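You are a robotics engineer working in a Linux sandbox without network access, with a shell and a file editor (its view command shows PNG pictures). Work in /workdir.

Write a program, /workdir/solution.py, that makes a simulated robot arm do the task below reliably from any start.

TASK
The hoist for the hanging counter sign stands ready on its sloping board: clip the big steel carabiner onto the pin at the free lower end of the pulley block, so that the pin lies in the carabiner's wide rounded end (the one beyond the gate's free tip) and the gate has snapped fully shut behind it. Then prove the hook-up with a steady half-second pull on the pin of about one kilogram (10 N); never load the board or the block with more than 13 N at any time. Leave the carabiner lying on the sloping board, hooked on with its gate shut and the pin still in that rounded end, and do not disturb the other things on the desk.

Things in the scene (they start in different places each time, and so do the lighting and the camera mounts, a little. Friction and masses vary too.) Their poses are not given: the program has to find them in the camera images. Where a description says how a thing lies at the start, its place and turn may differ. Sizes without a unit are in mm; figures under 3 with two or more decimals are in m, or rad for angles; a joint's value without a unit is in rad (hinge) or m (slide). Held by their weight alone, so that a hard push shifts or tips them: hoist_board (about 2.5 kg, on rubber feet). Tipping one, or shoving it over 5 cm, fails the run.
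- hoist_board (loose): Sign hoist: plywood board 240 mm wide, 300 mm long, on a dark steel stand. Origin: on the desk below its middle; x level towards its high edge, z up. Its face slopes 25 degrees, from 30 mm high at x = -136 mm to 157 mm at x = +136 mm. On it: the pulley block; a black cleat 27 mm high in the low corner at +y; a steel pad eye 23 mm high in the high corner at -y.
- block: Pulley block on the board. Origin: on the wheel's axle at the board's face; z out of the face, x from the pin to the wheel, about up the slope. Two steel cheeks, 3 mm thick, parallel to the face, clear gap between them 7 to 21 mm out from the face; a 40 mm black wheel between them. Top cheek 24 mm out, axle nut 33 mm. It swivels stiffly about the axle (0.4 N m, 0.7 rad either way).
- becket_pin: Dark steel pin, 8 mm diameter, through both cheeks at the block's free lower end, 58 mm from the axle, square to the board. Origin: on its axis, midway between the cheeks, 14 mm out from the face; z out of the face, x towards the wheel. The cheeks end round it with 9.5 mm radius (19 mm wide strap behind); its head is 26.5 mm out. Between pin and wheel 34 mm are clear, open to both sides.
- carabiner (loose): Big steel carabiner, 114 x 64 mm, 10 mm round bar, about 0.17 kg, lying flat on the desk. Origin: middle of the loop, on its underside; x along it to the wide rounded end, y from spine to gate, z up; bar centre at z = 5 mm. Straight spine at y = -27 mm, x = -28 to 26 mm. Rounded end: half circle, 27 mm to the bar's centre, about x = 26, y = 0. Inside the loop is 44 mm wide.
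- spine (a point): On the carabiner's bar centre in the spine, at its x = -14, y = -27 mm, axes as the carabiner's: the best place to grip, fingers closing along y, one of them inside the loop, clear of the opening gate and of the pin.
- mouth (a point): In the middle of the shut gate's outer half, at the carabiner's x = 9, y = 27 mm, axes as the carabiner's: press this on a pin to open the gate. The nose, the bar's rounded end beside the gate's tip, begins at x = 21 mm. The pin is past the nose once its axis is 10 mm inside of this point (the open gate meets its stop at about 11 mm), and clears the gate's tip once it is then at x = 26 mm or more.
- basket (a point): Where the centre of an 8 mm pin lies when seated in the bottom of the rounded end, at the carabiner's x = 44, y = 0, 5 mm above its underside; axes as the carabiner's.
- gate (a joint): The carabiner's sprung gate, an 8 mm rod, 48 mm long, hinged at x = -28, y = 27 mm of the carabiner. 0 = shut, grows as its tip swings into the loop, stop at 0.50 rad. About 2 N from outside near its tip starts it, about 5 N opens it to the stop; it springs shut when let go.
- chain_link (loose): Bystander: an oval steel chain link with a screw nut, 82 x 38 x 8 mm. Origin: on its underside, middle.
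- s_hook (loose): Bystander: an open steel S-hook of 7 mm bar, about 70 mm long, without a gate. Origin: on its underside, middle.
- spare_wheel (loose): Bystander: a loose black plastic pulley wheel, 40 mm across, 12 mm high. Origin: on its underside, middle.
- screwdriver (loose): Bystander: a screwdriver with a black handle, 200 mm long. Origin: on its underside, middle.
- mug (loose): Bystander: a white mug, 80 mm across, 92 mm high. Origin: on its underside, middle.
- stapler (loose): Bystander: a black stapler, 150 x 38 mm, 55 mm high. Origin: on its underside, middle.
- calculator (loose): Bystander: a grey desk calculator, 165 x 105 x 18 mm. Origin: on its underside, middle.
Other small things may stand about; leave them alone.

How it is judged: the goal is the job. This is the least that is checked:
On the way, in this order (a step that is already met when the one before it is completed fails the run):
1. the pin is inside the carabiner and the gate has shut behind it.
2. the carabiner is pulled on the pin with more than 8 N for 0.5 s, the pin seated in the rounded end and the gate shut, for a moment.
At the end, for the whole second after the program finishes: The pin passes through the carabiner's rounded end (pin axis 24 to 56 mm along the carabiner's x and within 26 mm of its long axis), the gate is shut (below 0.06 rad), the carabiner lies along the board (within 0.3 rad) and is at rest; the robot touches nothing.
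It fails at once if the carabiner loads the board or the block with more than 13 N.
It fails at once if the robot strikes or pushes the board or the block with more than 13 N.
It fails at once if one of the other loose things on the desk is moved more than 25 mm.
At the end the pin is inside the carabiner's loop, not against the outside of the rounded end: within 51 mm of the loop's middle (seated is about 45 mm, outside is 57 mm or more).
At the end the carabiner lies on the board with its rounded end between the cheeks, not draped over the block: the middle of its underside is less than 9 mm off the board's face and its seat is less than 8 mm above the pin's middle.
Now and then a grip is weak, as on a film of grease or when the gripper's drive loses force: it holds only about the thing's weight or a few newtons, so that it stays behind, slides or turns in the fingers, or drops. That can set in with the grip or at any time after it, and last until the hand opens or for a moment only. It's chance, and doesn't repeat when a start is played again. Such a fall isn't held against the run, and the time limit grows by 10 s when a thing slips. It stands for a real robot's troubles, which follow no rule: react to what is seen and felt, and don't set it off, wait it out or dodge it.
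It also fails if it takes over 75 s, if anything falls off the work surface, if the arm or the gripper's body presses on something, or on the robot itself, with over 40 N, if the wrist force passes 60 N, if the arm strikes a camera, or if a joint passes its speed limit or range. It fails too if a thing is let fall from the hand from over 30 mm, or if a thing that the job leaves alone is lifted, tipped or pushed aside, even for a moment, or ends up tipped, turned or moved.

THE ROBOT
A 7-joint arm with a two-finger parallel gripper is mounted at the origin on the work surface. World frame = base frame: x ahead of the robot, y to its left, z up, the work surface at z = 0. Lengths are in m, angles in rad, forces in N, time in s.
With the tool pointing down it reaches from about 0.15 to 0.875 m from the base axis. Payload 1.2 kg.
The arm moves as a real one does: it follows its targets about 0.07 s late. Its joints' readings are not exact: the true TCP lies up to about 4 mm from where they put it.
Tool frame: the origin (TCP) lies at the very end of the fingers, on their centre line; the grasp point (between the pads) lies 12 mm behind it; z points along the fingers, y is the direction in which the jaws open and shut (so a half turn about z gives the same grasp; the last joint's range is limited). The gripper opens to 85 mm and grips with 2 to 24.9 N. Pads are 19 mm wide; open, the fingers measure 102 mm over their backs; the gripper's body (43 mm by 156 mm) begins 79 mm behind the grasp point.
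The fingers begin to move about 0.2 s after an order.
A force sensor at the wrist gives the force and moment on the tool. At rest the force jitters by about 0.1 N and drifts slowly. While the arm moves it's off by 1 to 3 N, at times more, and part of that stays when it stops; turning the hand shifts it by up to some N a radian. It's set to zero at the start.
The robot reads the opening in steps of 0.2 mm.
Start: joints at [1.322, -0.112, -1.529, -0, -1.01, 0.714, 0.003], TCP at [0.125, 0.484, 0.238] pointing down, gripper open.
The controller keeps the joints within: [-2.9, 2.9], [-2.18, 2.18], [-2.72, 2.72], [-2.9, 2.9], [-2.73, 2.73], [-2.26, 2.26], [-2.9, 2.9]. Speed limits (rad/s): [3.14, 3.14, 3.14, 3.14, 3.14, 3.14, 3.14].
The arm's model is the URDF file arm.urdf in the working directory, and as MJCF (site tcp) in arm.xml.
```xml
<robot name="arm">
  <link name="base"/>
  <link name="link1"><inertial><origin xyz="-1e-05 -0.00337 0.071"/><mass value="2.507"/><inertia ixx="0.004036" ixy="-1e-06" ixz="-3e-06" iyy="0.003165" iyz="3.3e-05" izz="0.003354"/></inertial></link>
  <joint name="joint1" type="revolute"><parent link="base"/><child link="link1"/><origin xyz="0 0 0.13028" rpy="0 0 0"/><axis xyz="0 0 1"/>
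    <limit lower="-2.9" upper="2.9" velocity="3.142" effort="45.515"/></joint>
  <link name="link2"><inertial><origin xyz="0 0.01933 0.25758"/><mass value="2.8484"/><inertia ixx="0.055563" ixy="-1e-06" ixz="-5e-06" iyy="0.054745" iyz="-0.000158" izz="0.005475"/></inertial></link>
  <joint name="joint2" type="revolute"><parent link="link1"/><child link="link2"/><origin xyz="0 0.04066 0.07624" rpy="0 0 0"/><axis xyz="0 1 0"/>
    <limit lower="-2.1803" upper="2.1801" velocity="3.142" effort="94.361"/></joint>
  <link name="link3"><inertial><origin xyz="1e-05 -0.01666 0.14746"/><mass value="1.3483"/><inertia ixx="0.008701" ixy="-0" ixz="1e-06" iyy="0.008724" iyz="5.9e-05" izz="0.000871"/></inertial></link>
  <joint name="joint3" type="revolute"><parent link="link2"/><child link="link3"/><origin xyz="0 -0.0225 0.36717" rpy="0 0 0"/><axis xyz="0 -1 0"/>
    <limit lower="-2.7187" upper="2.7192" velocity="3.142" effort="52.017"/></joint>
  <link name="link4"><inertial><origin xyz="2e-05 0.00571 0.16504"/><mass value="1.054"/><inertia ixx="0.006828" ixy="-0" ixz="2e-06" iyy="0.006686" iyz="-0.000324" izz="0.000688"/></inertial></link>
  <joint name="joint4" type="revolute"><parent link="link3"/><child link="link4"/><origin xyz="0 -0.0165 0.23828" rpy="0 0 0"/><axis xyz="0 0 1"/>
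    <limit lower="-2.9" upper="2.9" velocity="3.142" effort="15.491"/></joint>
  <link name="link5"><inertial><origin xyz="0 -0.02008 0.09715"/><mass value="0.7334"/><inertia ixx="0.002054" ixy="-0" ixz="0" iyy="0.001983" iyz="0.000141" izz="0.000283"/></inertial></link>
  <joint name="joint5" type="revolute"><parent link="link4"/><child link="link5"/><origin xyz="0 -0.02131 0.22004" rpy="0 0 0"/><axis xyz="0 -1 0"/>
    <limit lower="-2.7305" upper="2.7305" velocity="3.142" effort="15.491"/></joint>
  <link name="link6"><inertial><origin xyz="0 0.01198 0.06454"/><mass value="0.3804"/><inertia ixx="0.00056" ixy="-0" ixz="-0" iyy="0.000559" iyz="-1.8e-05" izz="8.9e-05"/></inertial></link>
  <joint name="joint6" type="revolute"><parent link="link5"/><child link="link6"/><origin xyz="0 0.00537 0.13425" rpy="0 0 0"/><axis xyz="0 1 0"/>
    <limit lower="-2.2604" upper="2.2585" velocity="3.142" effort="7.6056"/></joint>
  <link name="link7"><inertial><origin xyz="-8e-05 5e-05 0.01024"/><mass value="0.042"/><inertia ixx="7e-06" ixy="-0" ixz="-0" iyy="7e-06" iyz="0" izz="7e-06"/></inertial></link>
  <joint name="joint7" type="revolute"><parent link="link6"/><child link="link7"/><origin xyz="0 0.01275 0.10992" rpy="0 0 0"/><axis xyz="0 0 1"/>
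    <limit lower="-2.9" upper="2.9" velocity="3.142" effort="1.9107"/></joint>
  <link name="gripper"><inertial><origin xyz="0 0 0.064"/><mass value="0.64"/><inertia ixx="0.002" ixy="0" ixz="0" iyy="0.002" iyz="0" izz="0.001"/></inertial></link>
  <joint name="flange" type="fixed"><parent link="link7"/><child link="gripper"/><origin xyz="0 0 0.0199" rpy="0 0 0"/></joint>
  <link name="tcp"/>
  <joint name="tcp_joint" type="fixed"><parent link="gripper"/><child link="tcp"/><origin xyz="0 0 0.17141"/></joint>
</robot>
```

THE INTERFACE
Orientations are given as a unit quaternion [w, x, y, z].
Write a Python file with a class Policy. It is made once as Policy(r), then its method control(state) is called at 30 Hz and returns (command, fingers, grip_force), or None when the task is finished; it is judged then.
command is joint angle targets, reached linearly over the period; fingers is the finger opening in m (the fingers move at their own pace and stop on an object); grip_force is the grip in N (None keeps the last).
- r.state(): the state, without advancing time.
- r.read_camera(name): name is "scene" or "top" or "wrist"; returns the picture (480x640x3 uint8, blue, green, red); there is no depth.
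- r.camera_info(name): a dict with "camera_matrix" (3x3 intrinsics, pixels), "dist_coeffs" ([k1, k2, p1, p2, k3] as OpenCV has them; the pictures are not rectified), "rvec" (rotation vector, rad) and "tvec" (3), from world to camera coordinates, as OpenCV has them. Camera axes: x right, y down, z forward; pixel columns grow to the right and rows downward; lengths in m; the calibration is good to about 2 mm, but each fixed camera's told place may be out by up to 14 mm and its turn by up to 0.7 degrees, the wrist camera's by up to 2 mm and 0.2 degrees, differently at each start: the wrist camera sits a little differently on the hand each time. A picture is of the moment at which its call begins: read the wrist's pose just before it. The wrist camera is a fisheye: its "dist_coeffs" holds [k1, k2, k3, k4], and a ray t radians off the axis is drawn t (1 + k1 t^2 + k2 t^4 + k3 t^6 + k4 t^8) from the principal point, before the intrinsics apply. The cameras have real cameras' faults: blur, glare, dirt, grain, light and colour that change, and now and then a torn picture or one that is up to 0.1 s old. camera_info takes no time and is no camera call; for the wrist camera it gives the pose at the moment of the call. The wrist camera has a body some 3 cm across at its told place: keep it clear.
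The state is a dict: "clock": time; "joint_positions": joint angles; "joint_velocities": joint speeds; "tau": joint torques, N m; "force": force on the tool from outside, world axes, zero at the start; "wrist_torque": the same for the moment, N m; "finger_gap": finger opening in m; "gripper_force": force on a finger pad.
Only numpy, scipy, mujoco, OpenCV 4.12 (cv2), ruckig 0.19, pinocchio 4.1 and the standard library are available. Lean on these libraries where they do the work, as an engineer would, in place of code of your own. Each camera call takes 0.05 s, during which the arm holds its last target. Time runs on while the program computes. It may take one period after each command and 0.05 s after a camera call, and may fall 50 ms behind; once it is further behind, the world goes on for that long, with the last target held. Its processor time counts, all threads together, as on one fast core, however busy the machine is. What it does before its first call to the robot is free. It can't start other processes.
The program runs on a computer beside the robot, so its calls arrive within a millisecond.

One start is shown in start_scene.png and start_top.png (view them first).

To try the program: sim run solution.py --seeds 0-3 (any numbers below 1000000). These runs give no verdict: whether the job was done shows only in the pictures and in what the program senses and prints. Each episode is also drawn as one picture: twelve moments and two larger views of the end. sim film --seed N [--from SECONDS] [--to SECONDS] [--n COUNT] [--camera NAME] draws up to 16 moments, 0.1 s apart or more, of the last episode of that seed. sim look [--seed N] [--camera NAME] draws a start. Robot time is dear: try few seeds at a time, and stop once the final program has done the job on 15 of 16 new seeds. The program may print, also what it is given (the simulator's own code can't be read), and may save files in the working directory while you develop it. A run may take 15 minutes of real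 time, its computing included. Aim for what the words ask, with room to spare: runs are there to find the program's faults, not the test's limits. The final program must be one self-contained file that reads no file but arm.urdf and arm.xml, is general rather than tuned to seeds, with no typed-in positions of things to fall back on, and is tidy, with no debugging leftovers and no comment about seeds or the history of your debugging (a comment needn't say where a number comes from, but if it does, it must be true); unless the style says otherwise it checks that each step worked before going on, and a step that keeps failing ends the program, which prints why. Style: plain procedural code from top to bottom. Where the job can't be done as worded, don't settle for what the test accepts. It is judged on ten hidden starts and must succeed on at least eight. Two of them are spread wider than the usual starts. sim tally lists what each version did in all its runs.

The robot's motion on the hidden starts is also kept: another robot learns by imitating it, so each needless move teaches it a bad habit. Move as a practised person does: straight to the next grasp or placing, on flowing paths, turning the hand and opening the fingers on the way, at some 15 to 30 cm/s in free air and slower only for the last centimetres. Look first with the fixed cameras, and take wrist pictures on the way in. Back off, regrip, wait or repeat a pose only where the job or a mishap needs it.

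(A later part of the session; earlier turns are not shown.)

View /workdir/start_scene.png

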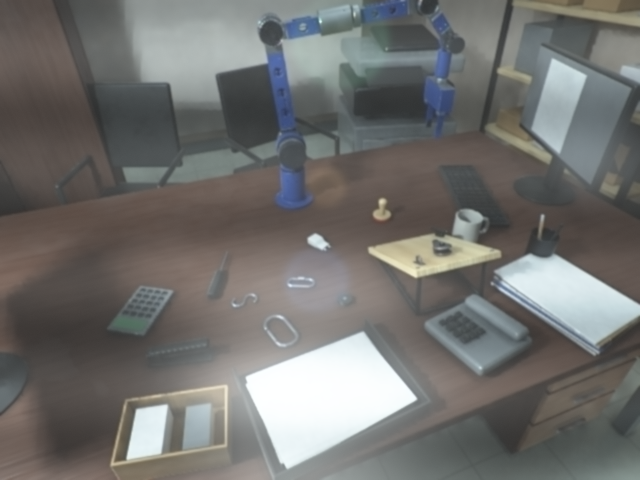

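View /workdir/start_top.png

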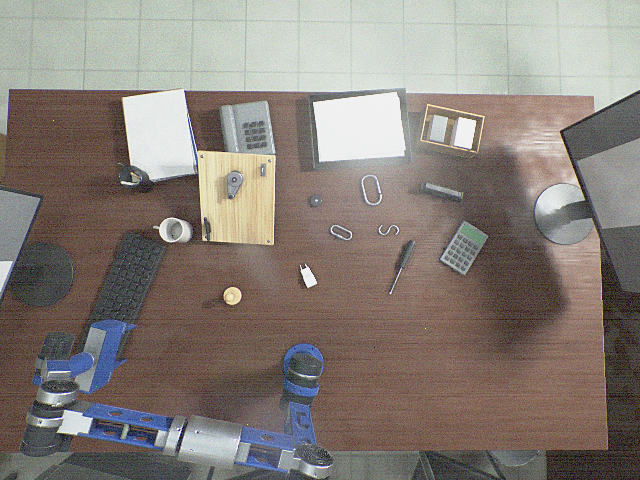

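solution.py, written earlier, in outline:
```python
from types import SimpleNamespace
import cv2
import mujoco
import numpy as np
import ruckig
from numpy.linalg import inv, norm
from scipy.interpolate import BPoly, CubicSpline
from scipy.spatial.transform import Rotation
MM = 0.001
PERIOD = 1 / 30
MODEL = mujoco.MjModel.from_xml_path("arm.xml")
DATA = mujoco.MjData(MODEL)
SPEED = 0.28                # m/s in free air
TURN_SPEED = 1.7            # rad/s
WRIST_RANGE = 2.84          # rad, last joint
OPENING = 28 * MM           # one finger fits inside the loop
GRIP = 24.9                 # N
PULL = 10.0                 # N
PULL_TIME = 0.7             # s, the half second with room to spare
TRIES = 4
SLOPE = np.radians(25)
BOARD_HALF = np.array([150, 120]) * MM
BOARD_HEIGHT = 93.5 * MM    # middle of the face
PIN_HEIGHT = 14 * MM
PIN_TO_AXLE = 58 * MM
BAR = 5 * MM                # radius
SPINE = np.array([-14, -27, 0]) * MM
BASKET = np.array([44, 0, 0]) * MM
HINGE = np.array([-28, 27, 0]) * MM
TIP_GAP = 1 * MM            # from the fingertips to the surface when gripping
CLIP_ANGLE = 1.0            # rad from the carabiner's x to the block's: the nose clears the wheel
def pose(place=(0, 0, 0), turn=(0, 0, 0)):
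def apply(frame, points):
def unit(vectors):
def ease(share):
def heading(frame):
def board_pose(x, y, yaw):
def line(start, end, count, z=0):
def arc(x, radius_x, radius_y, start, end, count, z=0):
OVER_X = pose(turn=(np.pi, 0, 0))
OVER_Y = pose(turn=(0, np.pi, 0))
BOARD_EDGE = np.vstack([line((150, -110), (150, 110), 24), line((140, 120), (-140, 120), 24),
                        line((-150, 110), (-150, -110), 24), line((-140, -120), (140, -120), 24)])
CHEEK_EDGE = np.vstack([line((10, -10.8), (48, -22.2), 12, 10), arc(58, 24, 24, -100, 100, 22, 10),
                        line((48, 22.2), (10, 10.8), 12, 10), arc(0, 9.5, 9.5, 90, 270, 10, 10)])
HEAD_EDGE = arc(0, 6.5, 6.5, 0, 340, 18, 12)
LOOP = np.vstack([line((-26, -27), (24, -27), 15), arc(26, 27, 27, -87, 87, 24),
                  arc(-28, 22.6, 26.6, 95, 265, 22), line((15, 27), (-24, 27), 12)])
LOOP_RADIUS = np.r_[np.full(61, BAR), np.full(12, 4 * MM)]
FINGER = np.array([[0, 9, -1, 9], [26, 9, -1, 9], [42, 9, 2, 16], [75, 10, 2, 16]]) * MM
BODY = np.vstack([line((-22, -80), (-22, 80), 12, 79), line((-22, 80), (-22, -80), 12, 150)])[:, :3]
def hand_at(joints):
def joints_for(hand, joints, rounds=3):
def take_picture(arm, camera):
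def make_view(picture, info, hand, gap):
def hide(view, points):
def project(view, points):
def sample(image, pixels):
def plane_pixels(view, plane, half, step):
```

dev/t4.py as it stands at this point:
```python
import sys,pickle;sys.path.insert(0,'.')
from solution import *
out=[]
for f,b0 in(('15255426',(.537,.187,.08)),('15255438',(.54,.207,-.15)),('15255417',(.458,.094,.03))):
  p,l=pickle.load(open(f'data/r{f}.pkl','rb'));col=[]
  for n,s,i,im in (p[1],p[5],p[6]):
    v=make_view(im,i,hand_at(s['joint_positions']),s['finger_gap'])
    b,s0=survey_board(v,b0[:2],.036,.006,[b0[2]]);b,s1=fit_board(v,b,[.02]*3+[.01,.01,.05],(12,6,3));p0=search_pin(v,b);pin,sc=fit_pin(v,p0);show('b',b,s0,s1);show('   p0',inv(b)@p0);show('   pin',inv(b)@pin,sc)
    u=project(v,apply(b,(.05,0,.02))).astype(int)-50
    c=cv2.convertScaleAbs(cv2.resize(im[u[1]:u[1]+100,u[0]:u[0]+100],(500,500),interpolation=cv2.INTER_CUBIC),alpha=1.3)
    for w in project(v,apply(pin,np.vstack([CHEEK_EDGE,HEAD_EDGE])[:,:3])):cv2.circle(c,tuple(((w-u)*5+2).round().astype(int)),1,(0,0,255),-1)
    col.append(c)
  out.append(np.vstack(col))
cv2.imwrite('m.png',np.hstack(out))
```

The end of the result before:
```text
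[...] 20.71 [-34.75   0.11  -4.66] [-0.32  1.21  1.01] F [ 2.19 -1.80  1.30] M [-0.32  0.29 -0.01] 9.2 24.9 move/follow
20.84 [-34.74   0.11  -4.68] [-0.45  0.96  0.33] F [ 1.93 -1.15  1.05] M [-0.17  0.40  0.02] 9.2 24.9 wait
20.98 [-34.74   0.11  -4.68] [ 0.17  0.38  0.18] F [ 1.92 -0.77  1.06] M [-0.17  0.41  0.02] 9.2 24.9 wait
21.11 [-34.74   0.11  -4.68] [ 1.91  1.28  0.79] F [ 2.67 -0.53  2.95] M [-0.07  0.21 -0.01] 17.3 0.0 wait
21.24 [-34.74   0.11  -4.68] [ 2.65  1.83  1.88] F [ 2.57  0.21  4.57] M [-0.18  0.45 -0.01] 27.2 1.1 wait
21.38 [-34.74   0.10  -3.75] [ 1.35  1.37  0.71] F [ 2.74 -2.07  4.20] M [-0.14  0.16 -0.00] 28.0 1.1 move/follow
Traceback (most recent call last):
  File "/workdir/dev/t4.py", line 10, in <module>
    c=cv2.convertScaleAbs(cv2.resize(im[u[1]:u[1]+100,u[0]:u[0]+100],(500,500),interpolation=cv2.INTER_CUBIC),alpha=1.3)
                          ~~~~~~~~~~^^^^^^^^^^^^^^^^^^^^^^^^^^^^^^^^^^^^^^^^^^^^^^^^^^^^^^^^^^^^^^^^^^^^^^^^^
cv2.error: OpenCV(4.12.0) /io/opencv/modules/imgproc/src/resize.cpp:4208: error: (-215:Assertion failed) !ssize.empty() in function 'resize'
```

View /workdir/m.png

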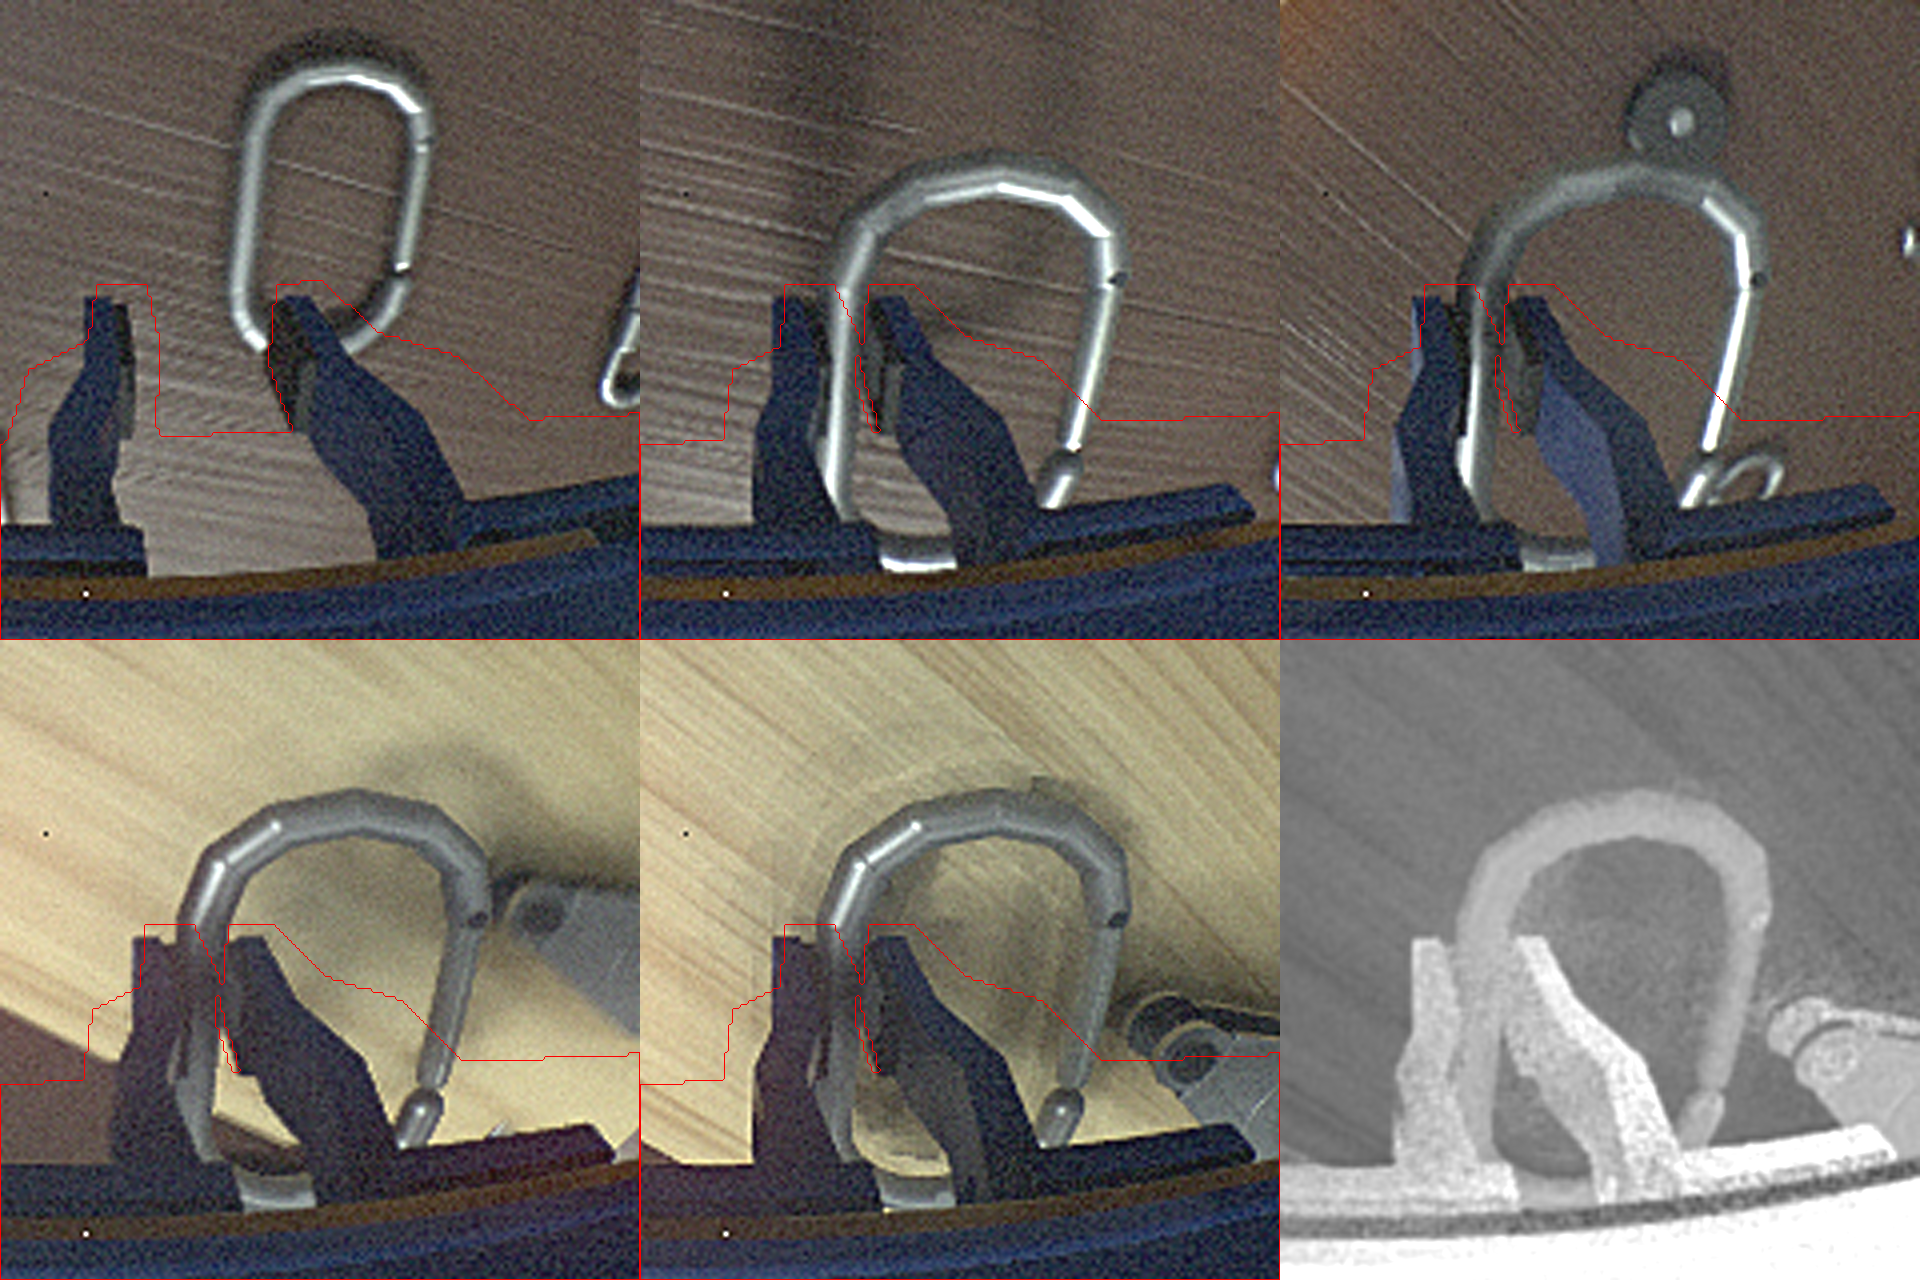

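```bash
cd /workdir; sed -i 's/astype(int)-50/astype(int).clip(50,430+np.array([150,0]))-50/' dev/t4.py; rm m.png; python3 dev/t4.py | grep pin; cat > dev/pl.py <<'E'
import sys,pickle;sys.path.insert(0,'.')
from solution import *
p,l=pickle.load(open(sys.argv[1],'rb'));a,b=float(sys.argv[2]),float(sys.argv[3])
t=np.array([x[0]['clock'] for x in l]);q=np.array([x[0]['joint_positions'] for x in l]);c=np.array([joints_for(hand_pose(x[1]),x[0]['joint_positions'],4) for x in l])
tt=np.sort(np.r_[t+1e-6,t+PERIOD-1e-4]);cc=np.repeat(np.vstack([c[:1],c]),2,0)[1:-1]
ref=np.stack([np.interp(t-.055,tt,cc[:,j]) for j in range(7)],1);v=np.gradient(ref,t,axis=0)
im=np.full((1400,1800,3),255,'B');m=(t>a)&(t<b)
for j in range(7):
    for y,col in((0*t,(200,200,200)),((ref-q)[:,j]*1e4,(0,0,255)),(np.tanh(v[:,j]/.05)*60,(255,0,0))):
        cv2.polylines(im,[np.c_[(t[m]-a)/(b-a)*1800,100+200*j-y[m]].astype('i')],False,col)
cv2.imwrite('m2.png',im)
E
python3 dev/pl.py data/r15255417.pkl 7 22
```

View /workdir/m.png

View /workdir/m2.png

```text
   pin [ 17.3 -10.   14. ] [10.3  0.  -0. ] [0.45]
   pin [ 18.2 -12.2  14. ] [11. -0. -0.] [0.59]
   pin [ 21.5 -10.3  14. ] [ 8.9 -0.   0. ] [0.63]
   pin [16.2 16.  14. ] [-4.2  0.  -0. ] [0.47]
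   pin [16.1  5.8 14. ] [-7.1 -0.   0. ] [0.61]
   pin [16.1  7.7 14. ] [-8.4  0.  -0. ] [0.73]
   pin [18.1 16.1 14. ] [-14.  -0.  -0.] [0.62]
   pin [18.3 11.6 14. ] [-13.2  -0.   -0. ] [0.57]
   pin [18.5 14.7 14. ] [-15.1  -0.   -0. ] [0.75]
```

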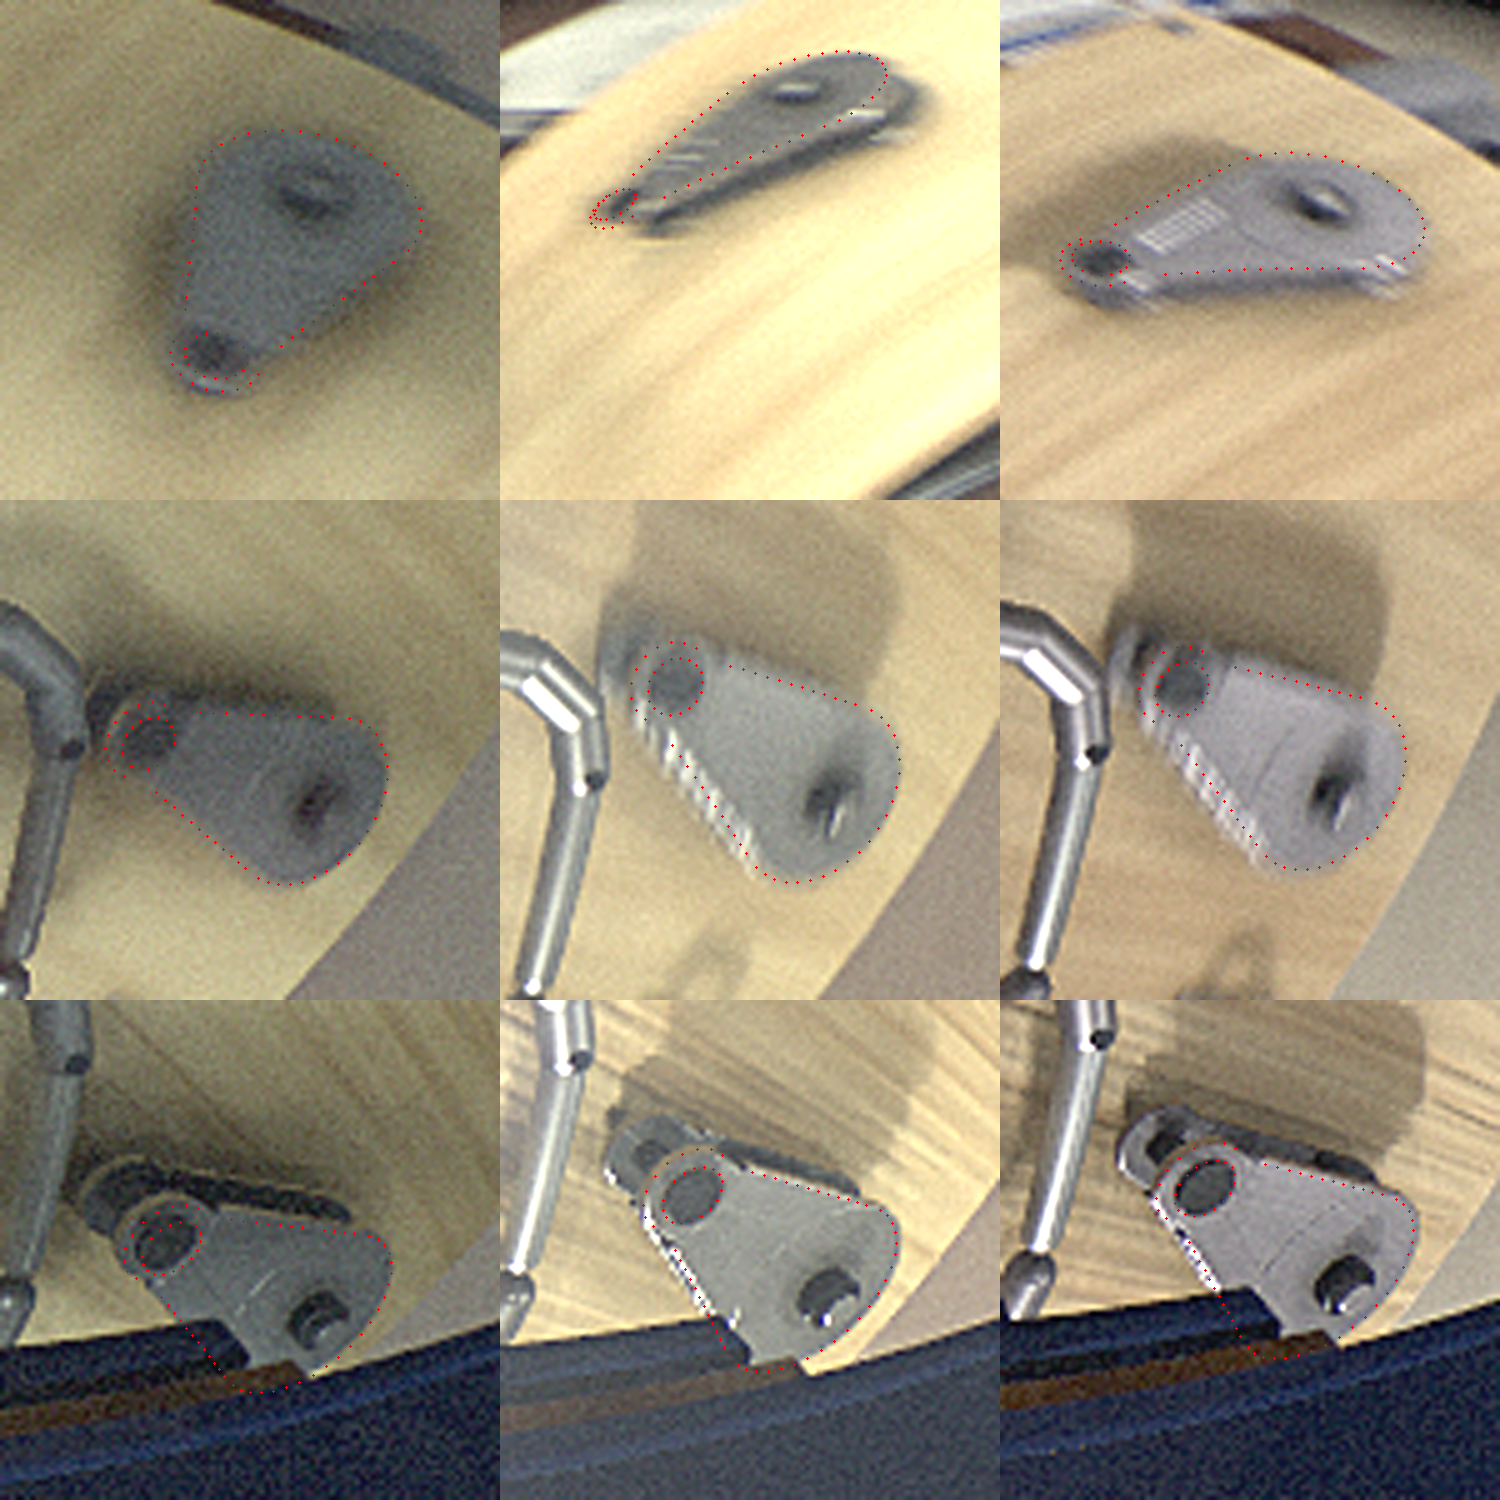

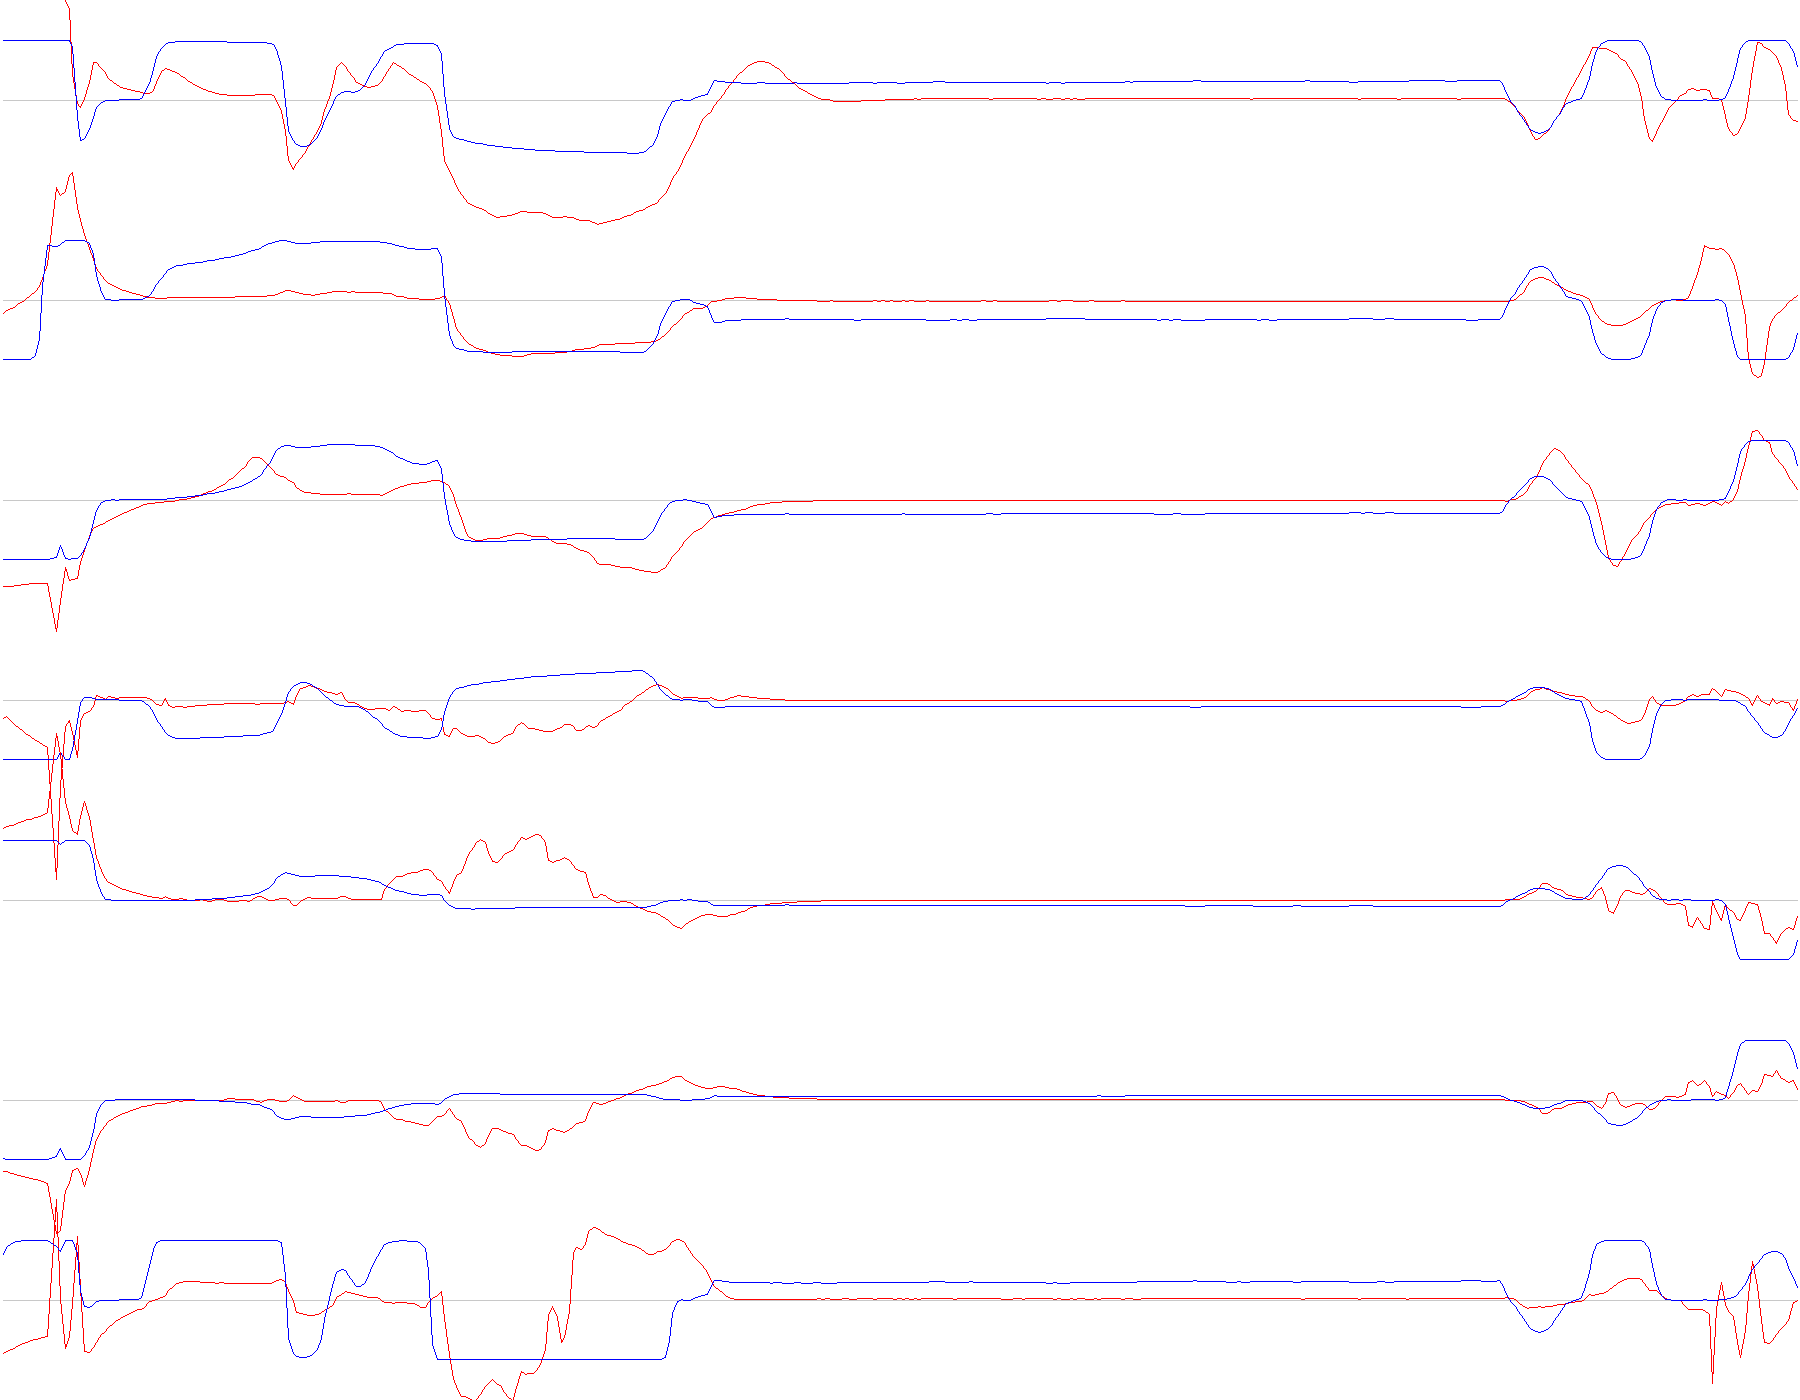

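```bash
cd /workdir; cat > dev/id.py <<'E'
import sys,pickle;sys.path.insert(0,'.')
from solution import *
from scipy.optimize import least_squares
np.set_printoptions(precision=3,suppress=True)
for f,bad in(('15255417',[(10.1,13.3),(20.6,21.6),(4.4,5.6)]),('15255438',[(10.5,99),(4.6,5.9)]),('15255426',[(9,99),(3.9,5.2)])):
  p,l=pickle.load(open(f'data/r{f}.pkl','rb'))
  t=np.array([x[0]['clock'] for x in l]);q=np.array([x[0]['joint_positions'] for x in l]);c=np.array([joints_for(hand_pose(x[1]),x[0]['joint_positions'],4) for x in l])
  te=np.r_[t[1:],t[-1]+PERIOD];tt=np.c_[te-PERIOD+1e-3,te].ravel();cc=np.repeat(np.vstack([c[:1],c]),2,0)[1:-1]
  T=np.arange(0,t[-1],.01);ok=t>1
  for a,b in bad: ok&=~((t>a)&(t<b))
  for k in np.where(np.diff(t)>.05)[0]: ok[k:k+6]=False
  for j in range(7):
    def res(x):
      d,a,tau,b=x;r=np.interp(T-d,tt,cc[:,j]);y=r[0];I=0;Y=[];rp=r[0]
      for u in r:
        e=u-y+I+b*(u-rp)/.01;rp=u;y+=np.sign(e)*max(abs(e)-a*1e-3,0)*.01/(b+.01);I+=(u-y)*.01/tau;Y.append(y)
      return (np.interp(t,T,Y)-q[:,j])[ok]*1e3
    o=least_squares(res,[.065,2,.25,.04],bounds=([0,0,.05,0],[.2,10,5,.3]),loss='soft_l1',f_scale=.3,diff_step=1e-2,x_scale=[.01,1,.1,.02])
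    print(f,j+1,o.x,np.std(o.fun).round(2))
E
python3 dev/id.py
```

```text
15255417 1 [0.066 5.089 0.05  0.227] 1.92
15255417 2 [0.063 3.641 0.44  0.048] 1.24
15255417 3 [0.067 3.557 0.284 0.032] 1.68
15255417 4 [0.063 0.342 0.21  0.3  ] 0.75
15255417 5 [0.072 1.881 0.46  0.01 ] 1.38
15255417 6 [0.069 3.771 0.094 0.   ] 1.55
15255417 7 [0.058 0.509 0.369 0.092] 2.16
15255438 1 [0.065 1.735 0.128 0.3  ] 2.36
15255438 2 [0.063 3.002 0.63  0.035] 1.2
15255438 3 [0.079 2.067 0.281 0.164] 2.1
15255438 4 [0.067 0.    0.05  0.   ] 0.9
15255438 5 [0.079 1.583 0.661 0.011] 1.29
15255438 6 [0.072 0.708 0.735 0.3  ] 2.12
15255438 7 [0.057 1.395 0.122 0.214] 2.14
15255426 1 [0.063 2.705 1.221 0.112] 1.73
15255426 2 [0.064 2.087 0.406 0.088] 0.88
15255426 3 [0.067 3.192 0.509 0.019] 1.82
15255426 4 [0.068 0.    0.05  0.071] 0.91
15255426 5 [0.077 1.958 0.27  0.251] 1.48
15255426 6 [0.076 0.364 0.794 0.007] 2.14
15255426 7 [0.067 0.007 0.051 0.235] 2.92
```

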